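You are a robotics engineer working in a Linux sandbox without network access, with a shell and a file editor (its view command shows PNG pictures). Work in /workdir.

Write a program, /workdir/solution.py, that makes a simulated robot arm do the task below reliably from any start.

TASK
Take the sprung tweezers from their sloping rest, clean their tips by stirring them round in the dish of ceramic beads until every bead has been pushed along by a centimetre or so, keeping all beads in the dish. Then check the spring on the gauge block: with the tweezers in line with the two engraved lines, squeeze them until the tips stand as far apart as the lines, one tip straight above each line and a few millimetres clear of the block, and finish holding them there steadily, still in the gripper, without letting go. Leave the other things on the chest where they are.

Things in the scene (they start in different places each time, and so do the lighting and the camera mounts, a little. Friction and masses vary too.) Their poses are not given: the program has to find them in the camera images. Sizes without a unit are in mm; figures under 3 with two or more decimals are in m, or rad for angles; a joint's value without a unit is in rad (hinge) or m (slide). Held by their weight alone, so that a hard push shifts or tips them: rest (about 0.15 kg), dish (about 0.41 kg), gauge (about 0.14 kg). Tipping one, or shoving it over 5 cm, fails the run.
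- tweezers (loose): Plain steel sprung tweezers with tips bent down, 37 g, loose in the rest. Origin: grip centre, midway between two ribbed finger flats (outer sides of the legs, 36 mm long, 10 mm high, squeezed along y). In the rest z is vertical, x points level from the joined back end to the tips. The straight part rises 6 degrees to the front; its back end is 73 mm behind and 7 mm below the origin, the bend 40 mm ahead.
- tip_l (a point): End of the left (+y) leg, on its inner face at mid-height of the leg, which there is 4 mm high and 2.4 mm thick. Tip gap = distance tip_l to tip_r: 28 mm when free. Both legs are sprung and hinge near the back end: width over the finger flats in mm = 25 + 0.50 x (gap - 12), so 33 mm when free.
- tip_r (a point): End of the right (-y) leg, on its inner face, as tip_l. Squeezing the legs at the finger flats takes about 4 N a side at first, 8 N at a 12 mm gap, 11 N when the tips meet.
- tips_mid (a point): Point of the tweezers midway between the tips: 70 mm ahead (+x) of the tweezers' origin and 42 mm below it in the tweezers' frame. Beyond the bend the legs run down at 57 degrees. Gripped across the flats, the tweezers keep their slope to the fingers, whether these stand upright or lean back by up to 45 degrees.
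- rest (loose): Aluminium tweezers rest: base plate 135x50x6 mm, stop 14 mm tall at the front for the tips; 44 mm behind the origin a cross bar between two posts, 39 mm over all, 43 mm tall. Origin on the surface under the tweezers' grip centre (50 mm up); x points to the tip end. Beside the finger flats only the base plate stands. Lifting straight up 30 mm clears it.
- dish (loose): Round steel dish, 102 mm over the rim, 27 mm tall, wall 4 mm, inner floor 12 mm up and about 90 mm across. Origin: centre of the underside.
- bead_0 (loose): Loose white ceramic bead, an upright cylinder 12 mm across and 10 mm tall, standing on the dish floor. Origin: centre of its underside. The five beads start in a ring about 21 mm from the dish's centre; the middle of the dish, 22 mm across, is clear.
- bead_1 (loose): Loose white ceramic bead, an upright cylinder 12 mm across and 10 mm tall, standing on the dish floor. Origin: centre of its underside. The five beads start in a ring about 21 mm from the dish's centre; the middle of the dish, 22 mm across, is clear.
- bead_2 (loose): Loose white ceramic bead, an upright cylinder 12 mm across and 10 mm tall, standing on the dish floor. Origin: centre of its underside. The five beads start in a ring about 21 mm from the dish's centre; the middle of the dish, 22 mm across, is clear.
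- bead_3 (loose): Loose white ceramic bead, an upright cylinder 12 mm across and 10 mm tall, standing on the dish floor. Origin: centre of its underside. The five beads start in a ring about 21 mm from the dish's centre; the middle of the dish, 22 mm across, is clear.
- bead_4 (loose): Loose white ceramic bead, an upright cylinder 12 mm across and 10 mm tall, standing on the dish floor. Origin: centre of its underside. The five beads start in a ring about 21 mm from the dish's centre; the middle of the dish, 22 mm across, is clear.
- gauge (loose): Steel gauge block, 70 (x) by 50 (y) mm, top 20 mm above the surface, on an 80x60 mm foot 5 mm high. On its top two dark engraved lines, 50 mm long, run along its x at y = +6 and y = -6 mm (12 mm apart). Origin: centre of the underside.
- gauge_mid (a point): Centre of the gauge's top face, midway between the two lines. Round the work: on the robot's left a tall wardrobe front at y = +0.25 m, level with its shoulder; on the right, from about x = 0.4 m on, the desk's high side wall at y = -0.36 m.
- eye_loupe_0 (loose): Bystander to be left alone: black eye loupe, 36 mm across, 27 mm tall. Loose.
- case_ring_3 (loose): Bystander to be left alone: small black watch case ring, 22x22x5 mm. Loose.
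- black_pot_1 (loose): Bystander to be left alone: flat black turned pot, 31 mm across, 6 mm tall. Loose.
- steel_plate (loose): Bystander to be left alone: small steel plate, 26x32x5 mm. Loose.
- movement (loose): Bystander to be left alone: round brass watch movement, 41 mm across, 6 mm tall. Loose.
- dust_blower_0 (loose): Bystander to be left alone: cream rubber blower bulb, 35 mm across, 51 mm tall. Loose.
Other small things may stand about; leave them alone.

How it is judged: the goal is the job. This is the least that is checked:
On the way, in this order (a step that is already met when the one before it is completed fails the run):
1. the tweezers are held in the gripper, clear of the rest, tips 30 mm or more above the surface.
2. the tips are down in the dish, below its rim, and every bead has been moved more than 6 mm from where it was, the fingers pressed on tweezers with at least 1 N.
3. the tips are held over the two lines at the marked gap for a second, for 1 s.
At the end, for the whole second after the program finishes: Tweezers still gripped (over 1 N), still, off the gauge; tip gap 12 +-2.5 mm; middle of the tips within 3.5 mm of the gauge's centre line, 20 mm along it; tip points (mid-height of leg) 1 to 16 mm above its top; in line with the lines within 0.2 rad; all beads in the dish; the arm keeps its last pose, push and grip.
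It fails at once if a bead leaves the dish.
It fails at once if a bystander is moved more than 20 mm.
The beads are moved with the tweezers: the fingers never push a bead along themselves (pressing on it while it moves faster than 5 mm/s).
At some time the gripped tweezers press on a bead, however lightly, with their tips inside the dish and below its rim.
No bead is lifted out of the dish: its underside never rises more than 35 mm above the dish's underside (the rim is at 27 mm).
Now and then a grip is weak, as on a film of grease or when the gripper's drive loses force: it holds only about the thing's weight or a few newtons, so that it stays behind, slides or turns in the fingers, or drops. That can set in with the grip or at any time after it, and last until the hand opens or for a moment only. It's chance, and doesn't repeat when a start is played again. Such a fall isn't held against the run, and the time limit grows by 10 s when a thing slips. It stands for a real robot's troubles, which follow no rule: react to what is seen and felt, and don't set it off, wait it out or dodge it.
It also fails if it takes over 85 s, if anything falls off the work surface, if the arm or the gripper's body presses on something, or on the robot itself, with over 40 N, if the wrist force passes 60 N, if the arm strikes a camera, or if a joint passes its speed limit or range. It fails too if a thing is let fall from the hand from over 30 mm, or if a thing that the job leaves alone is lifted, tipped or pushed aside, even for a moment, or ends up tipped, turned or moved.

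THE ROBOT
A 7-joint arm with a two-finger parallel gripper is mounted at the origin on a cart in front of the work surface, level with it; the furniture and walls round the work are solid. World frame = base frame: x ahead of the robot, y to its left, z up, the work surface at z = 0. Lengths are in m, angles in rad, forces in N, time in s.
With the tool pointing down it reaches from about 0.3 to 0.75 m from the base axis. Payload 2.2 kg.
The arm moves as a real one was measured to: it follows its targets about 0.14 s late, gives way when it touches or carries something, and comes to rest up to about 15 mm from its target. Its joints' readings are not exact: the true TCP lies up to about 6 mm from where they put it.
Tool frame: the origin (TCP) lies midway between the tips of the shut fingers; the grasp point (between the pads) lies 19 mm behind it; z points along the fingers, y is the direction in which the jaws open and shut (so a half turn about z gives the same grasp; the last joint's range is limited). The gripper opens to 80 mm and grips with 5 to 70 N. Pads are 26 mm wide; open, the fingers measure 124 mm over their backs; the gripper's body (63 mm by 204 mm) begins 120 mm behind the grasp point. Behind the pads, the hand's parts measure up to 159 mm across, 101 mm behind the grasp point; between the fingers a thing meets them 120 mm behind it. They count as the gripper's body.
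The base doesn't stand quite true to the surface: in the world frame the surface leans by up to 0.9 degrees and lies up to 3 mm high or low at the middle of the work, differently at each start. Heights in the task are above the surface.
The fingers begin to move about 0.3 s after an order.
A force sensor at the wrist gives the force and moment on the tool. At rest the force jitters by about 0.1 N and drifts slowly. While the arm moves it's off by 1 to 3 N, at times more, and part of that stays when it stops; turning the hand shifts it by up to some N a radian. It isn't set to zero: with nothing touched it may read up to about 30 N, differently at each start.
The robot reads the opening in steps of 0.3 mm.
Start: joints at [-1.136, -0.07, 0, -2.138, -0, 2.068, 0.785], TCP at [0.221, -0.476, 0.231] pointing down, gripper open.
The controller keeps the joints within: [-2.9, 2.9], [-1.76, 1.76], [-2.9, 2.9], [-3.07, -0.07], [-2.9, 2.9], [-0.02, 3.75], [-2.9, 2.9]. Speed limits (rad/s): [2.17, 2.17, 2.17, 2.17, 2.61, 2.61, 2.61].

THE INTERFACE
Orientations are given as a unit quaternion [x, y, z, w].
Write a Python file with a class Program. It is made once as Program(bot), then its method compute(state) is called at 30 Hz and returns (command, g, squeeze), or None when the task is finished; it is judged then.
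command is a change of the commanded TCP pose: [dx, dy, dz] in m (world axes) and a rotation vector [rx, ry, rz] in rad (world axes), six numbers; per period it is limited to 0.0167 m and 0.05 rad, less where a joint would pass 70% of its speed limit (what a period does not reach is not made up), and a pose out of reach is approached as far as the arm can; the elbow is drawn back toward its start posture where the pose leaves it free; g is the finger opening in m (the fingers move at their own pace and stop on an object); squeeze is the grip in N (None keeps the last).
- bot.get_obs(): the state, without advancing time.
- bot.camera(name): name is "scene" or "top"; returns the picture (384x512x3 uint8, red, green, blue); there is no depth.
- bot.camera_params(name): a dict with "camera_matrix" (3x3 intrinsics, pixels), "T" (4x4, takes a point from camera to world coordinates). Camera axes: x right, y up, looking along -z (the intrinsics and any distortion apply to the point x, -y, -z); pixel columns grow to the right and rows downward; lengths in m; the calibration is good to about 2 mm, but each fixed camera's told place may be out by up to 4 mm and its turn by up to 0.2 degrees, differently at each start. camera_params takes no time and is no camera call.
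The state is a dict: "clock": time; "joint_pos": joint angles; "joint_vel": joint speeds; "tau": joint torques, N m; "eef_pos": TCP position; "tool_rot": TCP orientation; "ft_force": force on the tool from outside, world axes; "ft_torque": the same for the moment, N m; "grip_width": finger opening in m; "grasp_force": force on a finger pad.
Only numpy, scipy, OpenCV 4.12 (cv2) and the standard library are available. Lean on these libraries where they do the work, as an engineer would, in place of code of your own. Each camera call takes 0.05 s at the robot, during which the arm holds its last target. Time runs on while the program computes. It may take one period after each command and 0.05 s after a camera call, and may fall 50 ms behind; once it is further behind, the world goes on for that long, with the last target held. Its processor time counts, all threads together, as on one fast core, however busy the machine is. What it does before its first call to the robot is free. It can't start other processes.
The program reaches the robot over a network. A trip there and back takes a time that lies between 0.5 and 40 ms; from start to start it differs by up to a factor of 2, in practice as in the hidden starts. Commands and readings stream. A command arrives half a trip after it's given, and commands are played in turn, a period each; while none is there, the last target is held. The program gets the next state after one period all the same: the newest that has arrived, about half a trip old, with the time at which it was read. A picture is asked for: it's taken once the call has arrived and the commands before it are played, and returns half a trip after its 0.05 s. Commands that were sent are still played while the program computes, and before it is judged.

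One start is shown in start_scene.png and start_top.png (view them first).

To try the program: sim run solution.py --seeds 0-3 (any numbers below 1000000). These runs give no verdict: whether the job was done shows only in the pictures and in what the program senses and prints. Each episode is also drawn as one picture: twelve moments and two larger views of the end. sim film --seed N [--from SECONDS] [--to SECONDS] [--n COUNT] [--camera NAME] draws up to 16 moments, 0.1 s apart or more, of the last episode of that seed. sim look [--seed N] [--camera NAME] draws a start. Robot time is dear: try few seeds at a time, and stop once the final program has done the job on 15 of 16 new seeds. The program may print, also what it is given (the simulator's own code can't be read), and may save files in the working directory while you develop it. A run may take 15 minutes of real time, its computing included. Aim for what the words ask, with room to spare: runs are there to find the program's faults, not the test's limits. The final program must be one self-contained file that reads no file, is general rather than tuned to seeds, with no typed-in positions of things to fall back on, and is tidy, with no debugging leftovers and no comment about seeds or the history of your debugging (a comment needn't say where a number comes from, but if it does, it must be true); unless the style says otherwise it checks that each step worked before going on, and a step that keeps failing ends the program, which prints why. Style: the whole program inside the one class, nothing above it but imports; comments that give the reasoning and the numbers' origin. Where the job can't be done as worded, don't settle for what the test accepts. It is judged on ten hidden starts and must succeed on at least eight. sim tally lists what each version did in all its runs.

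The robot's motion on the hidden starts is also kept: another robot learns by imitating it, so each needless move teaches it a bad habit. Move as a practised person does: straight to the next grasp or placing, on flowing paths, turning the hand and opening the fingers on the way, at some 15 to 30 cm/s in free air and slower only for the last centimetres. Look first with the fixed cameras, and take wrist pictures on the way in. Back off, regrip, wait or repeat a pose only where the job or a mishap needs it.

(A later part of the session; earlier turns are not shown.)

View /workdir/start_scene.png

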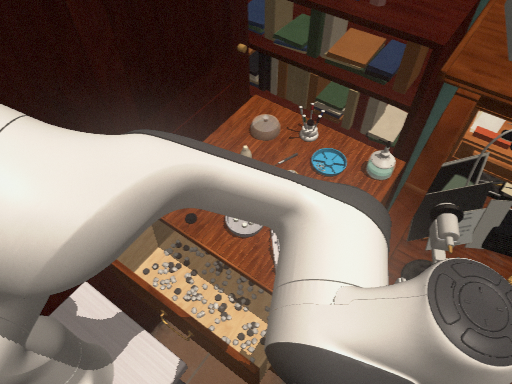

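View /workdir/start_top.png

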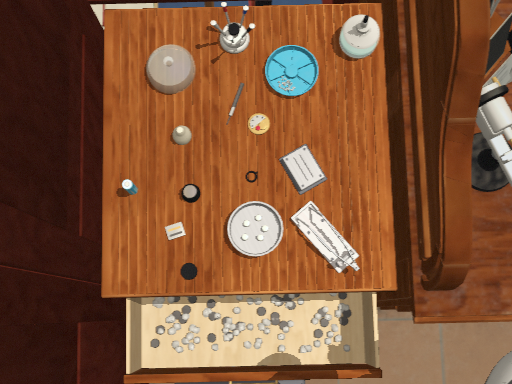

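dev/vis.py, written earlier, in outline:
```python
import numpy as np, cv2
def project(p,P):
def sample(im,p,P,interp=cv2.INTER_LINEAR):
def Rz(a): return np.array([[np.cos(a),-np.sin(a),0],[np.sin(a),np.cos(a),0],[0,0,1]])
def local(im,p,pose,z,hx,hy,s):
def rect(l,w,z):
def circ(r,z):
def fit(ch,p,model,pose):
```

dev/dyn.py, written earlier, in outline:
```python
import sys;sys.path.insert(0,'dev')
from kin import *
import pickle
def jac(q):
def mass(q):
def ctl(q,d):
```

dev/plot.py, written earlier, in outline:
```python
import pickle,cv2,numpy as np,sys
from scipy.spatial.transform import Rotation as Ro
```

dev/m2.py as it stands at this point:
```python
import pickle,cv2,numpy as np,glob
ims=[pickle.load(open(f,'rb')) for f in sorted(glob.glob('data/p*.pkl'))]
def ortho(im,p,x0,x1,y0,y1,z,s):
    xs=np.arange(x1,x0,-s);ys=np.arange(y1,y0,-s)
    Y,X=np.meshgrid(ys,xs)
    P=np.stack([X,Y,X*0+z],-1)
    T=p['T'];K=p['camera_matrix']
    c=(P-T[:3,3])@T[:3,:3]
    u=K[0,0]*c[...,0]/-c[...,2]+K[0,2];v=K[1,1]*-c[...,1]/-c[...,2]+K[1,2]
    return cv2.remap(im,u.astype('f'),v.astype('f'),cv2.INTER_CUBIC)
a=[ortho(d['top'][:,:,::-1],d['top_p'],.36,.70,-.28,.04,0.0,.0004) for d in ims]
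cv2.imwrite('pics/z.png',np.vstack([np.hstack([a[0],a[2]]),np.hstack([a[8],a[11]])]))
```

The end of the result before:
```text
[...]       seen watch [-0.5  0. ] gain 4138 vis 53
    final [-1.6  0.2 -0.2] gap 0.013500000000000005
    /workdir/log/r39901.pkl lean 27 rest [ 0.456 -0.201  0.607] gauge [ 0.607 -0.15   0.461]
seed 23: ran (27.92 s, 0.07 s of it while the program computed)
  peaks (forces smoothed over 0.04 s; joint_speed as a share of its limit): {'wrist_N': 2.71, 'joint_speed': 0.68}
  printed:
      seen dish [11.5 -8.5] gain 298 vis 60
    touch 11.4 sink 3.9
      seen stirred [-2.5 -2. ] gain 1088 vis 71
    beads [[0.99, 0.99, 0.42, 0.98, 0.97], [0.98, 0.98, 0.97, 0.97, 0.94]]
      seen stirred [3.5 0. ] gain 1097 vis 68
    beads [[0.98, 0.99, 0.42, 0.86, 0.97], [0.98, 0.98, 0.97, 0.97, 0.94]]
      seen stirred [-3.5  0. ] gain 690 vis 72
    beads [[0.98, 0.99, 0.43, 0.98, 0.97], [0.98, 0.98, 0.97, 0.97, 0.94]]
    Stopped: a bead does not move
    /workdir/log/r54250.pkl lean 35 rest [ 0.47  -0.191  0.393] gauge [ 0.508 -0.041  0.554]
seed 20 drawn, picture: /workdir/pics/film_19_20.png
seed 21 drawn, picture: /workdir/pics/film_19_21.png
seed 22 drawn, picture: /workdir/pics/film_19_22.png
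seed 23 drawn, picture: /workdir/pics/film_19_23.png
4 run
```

```bash
cd /workdir; cat > dev/v.py <<'E'
import pickle,cv2,numpy as np,sys
sys.path.insert(0,'dev');from vis import *
from scipy.spatial.transform import Rotation as Ro
rows=[];N=int(sys.argv[1])
for f in sys.argv[2:]:
    log,pics,o=pickle.load(open(f'log/r{f}.pkl','rb'));t=[]
    for p in pics[1:N+1]:
        v=p['view'];P=v['pos']+v['rot']@p['tip'];c=project(p['top_p'],P);k=4
        M=np.array([[k,0,150-k*c[0]],[0,k,150-k*c[1]]]);im=cv2.warpAffine(p['top'][:,:,::-1].copy(),M,(330,360),flags=cv2.INTER_CUBIC)
        cv2.circle(im,(150,150),2,(0,0,255),-1)
        for b,_ in o['beads']: cv2.circle(im,tuple((M@np.r_[project(p['top_p'],np.r_[b,.021]),1]).astype(int)),1,(0,160,0),-1)
        t.append(cv2.putText(im,f+' '+p['name'],(5,20),0,.6,(0,255,0),2))
    while len(t)<N:t.append(t[0]*0)
    rows.append(np.hstack(t))
cv2.imwrite('pics/z.png',np.vstack(rows))
E
python3 dev/v.py 6 33945 84703 39901 54250; python3 dev/plot.py log/r84703.pkl
```

View /workdir/pics/z.png

View /workdir/pics/plot.png

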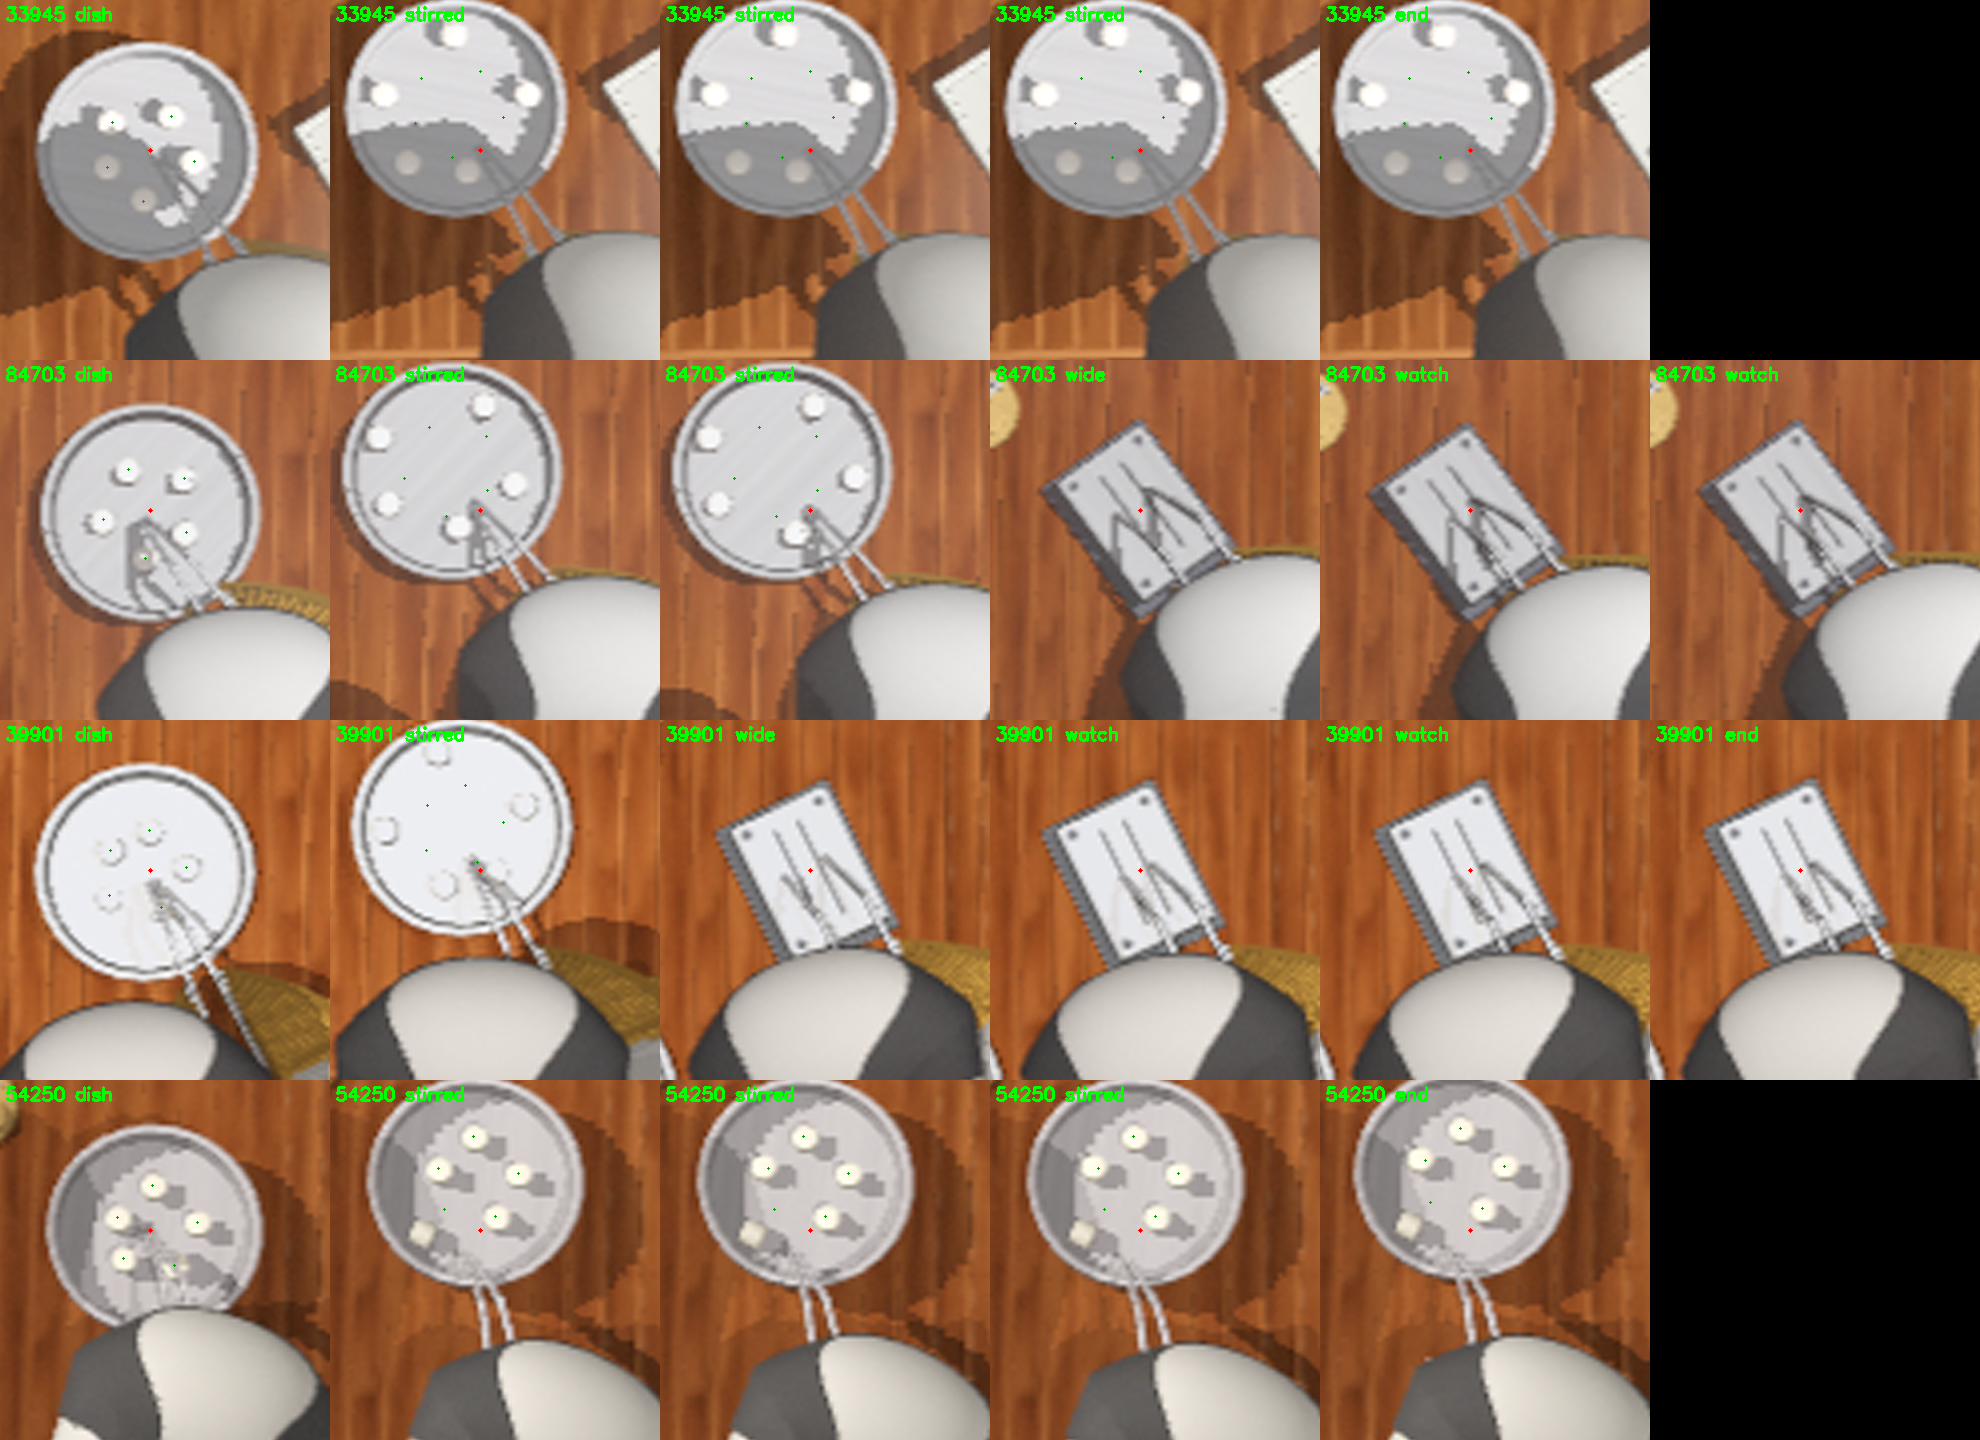

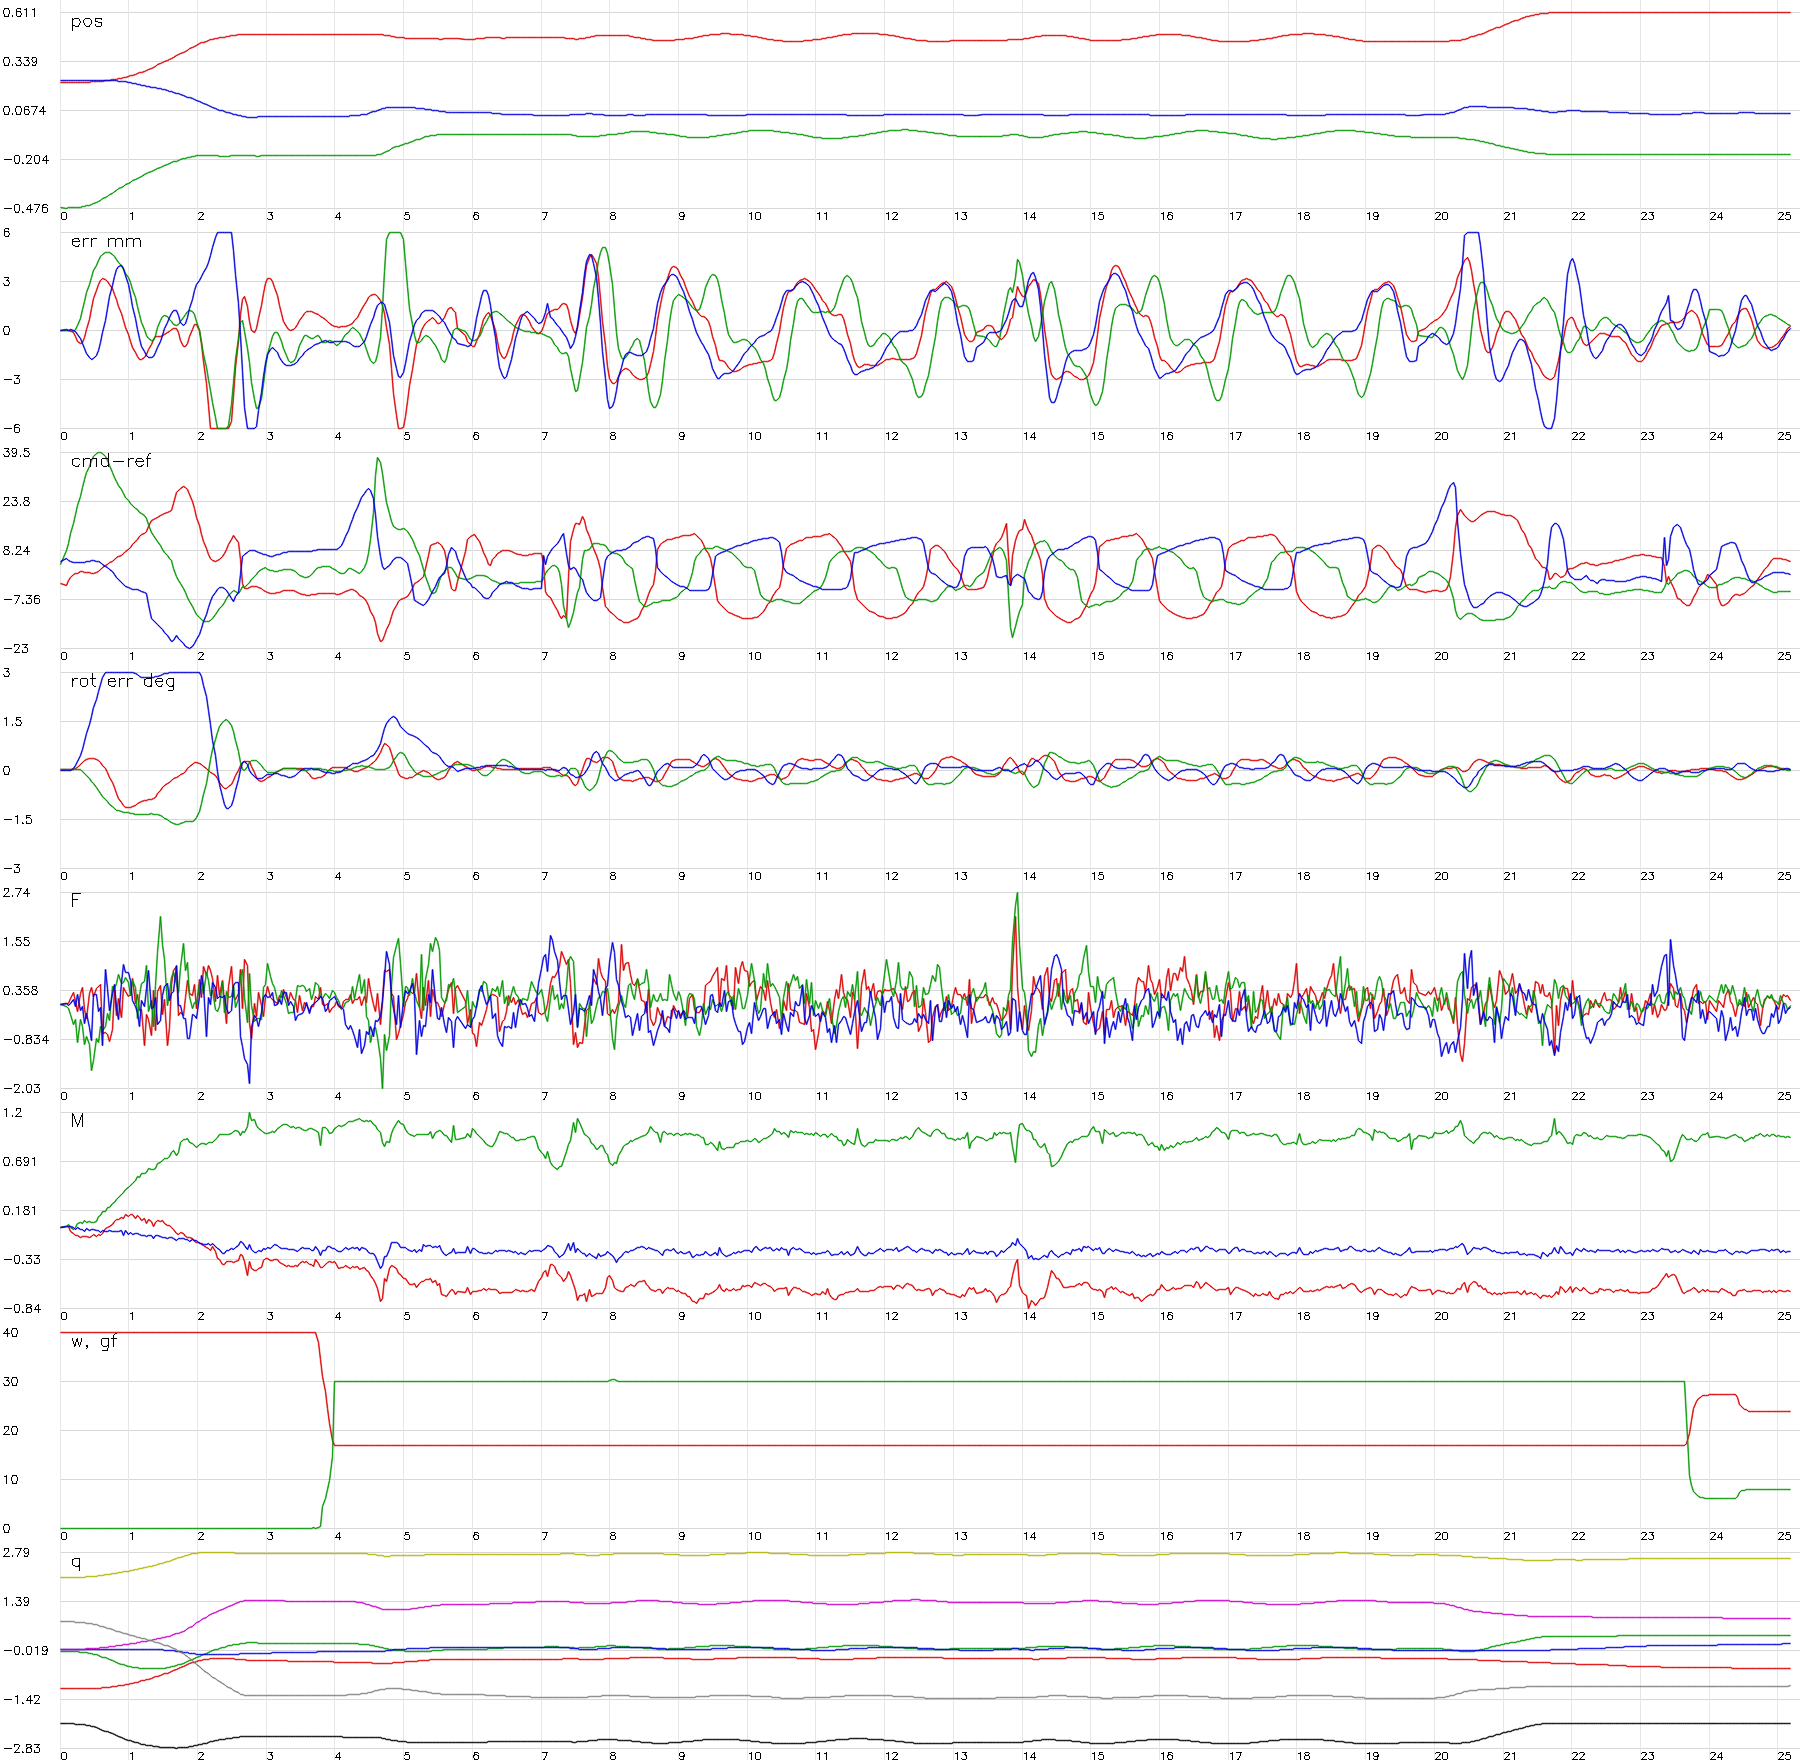

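```bash
cd /workdir/dev; cat > inv.py <<'E'
from dyn import *
from plot import plot
import glob
from scipy.signal import savgol_filter
def load(f):
    log=pickle.load(open(f,'rb'))[0]
    A={k:np.array([l[k] for l in log]) for k in log[0]};t=A['clock'];Q=A['joint_pos'];Rk=A.get('Rcmd',A['Rref'])
    q=Q[0];C=[];cp=A['eef_pos'][0];cr=A['tool_rot'][0]
    for i in range(len(t)):
        q=ctl(q,np.r_[A['cmd'][i]-cp,(Ro.from_quat(Rk[i])*Ro.from_quat(cr).inv()).as_rotvec()]);C.append(q);cp=A['cmd'][i];cr=Rk[i]
    A['C']=np.array(C);A['J']=np.array([jac(q)[1] for q in Q]);A['M']=np.array([mass(q) for q in Q])
    G=[]
    for q in Q:
        Ts=np.array(fk(q,L,True)[1]);g=[]
        for i in range(1,7):
            on=np.arange(7)<=i
            g.append(np.cross(Ts[:,:3,2],Ts[i,:3,3]-Ts[:,:3,3])[:,2]*on)
            for k in range(3): g.append(np.cross(Ts[:,:3,2],Ts[i,:3,k])[:,2]*on)
        G.append(np.array(g).T)
    A['G']=np.array(G);return A
mv=lambda A,x:np.einsum('nij,nj->ni',A,x)
if __name__=='__main__':
  for f in sorted(glob.glob('../log/r*.pkl'))[:3]:
    A=load(f);t=A['clock'];Q=A['joint_pos'];V=A['joint_vel'];J=A['J'];tc=np.r_[t[1:],t[-1]+1/30];I=np.eye(7)
    Jp=J[:,:3].transpose(0,2,1)@J[:,:3];Jr=J[:,3:].transpose(0,2,1)@J[:,3:];out=[]
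    for D in np.arange(-.02,.1,.01):
        E=np.stack([np.interp(t-D,tc,A['C'][:,k]) for k in range(7)],1)-Q
        X=np.concatenate([E[:,:,None]*I,-V[:,:,None]*I,np.stack([mv(Jp,E),-mv(Jp,V),mv(Jr,E),-mv(Jr,V)],2),np.ones((len(t),1,1))*I,A['G']],2)
        w=np.linalg.lstsq(X.reshape(-1,X.shape[2]),A['tau'].ravel(),rcond=1e-5)[0];r=A['tau']-X@w
        out.append((r[:,[1,3,4,5]].std(),D,r.std(0),w[:18].round(1),E,w,r))
    b=min(out,key=lambda x:x[0]);print(*b[1:4])
    E,w,r=b[4:];tq=w[:7]*E-w[7:14]*V+w[14]*mv(Jp,E)-w[15]*mv(Jp,V)+w[16]*mv(Jr,E)-w[17]*mv(Jr,V);Ma=mv(A['M'],np.gradient(V,t,axis=0))
  s=(t>4)&(t<14)
  plot(t[s],[(f'j{j+1} tq-Ma, v*5, res',np.c_[(tq-Ma)[s,j],V[s,j]*5,r[s,j],Ma[s,j]],-2,2) for j in range(7)],'../pics/plot.png')
E
python3 inv.py
```

View /workdir/pics/plot.png

```text
0.05 [0.3684 0.1898 0.2957 0.1663 0.0961 0.1858 0.0637] [ 60.4  44.2  58.1  34.7  36.8  20.2  13.4   8.3   7.8   3.7   5.9   3.1   0.6   1.4 169.5  14.3   6.1   0.8]
0.039999999999999994 [0.4009 0.2638 0.3139 0.242  0.1194 0.2071 0.0913] [ 62.7  44.2  41.9  28.3  34.8  20.7  12.3   8.8   7.5   2.2   4.6   3.    1.2   1.4 162.6  13.1   5.5   0.7]
0.06 [0.4715 0.221  0.4357 0.1631 0.1584 0.2644 0.1439] [ 49.   44.9  40.6  23.7  35.3  33.   16.6   6.2   7.7   2.5   4.4   3.2   2.8   1.8 254.8  22.   -7.4  -1. ]
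```

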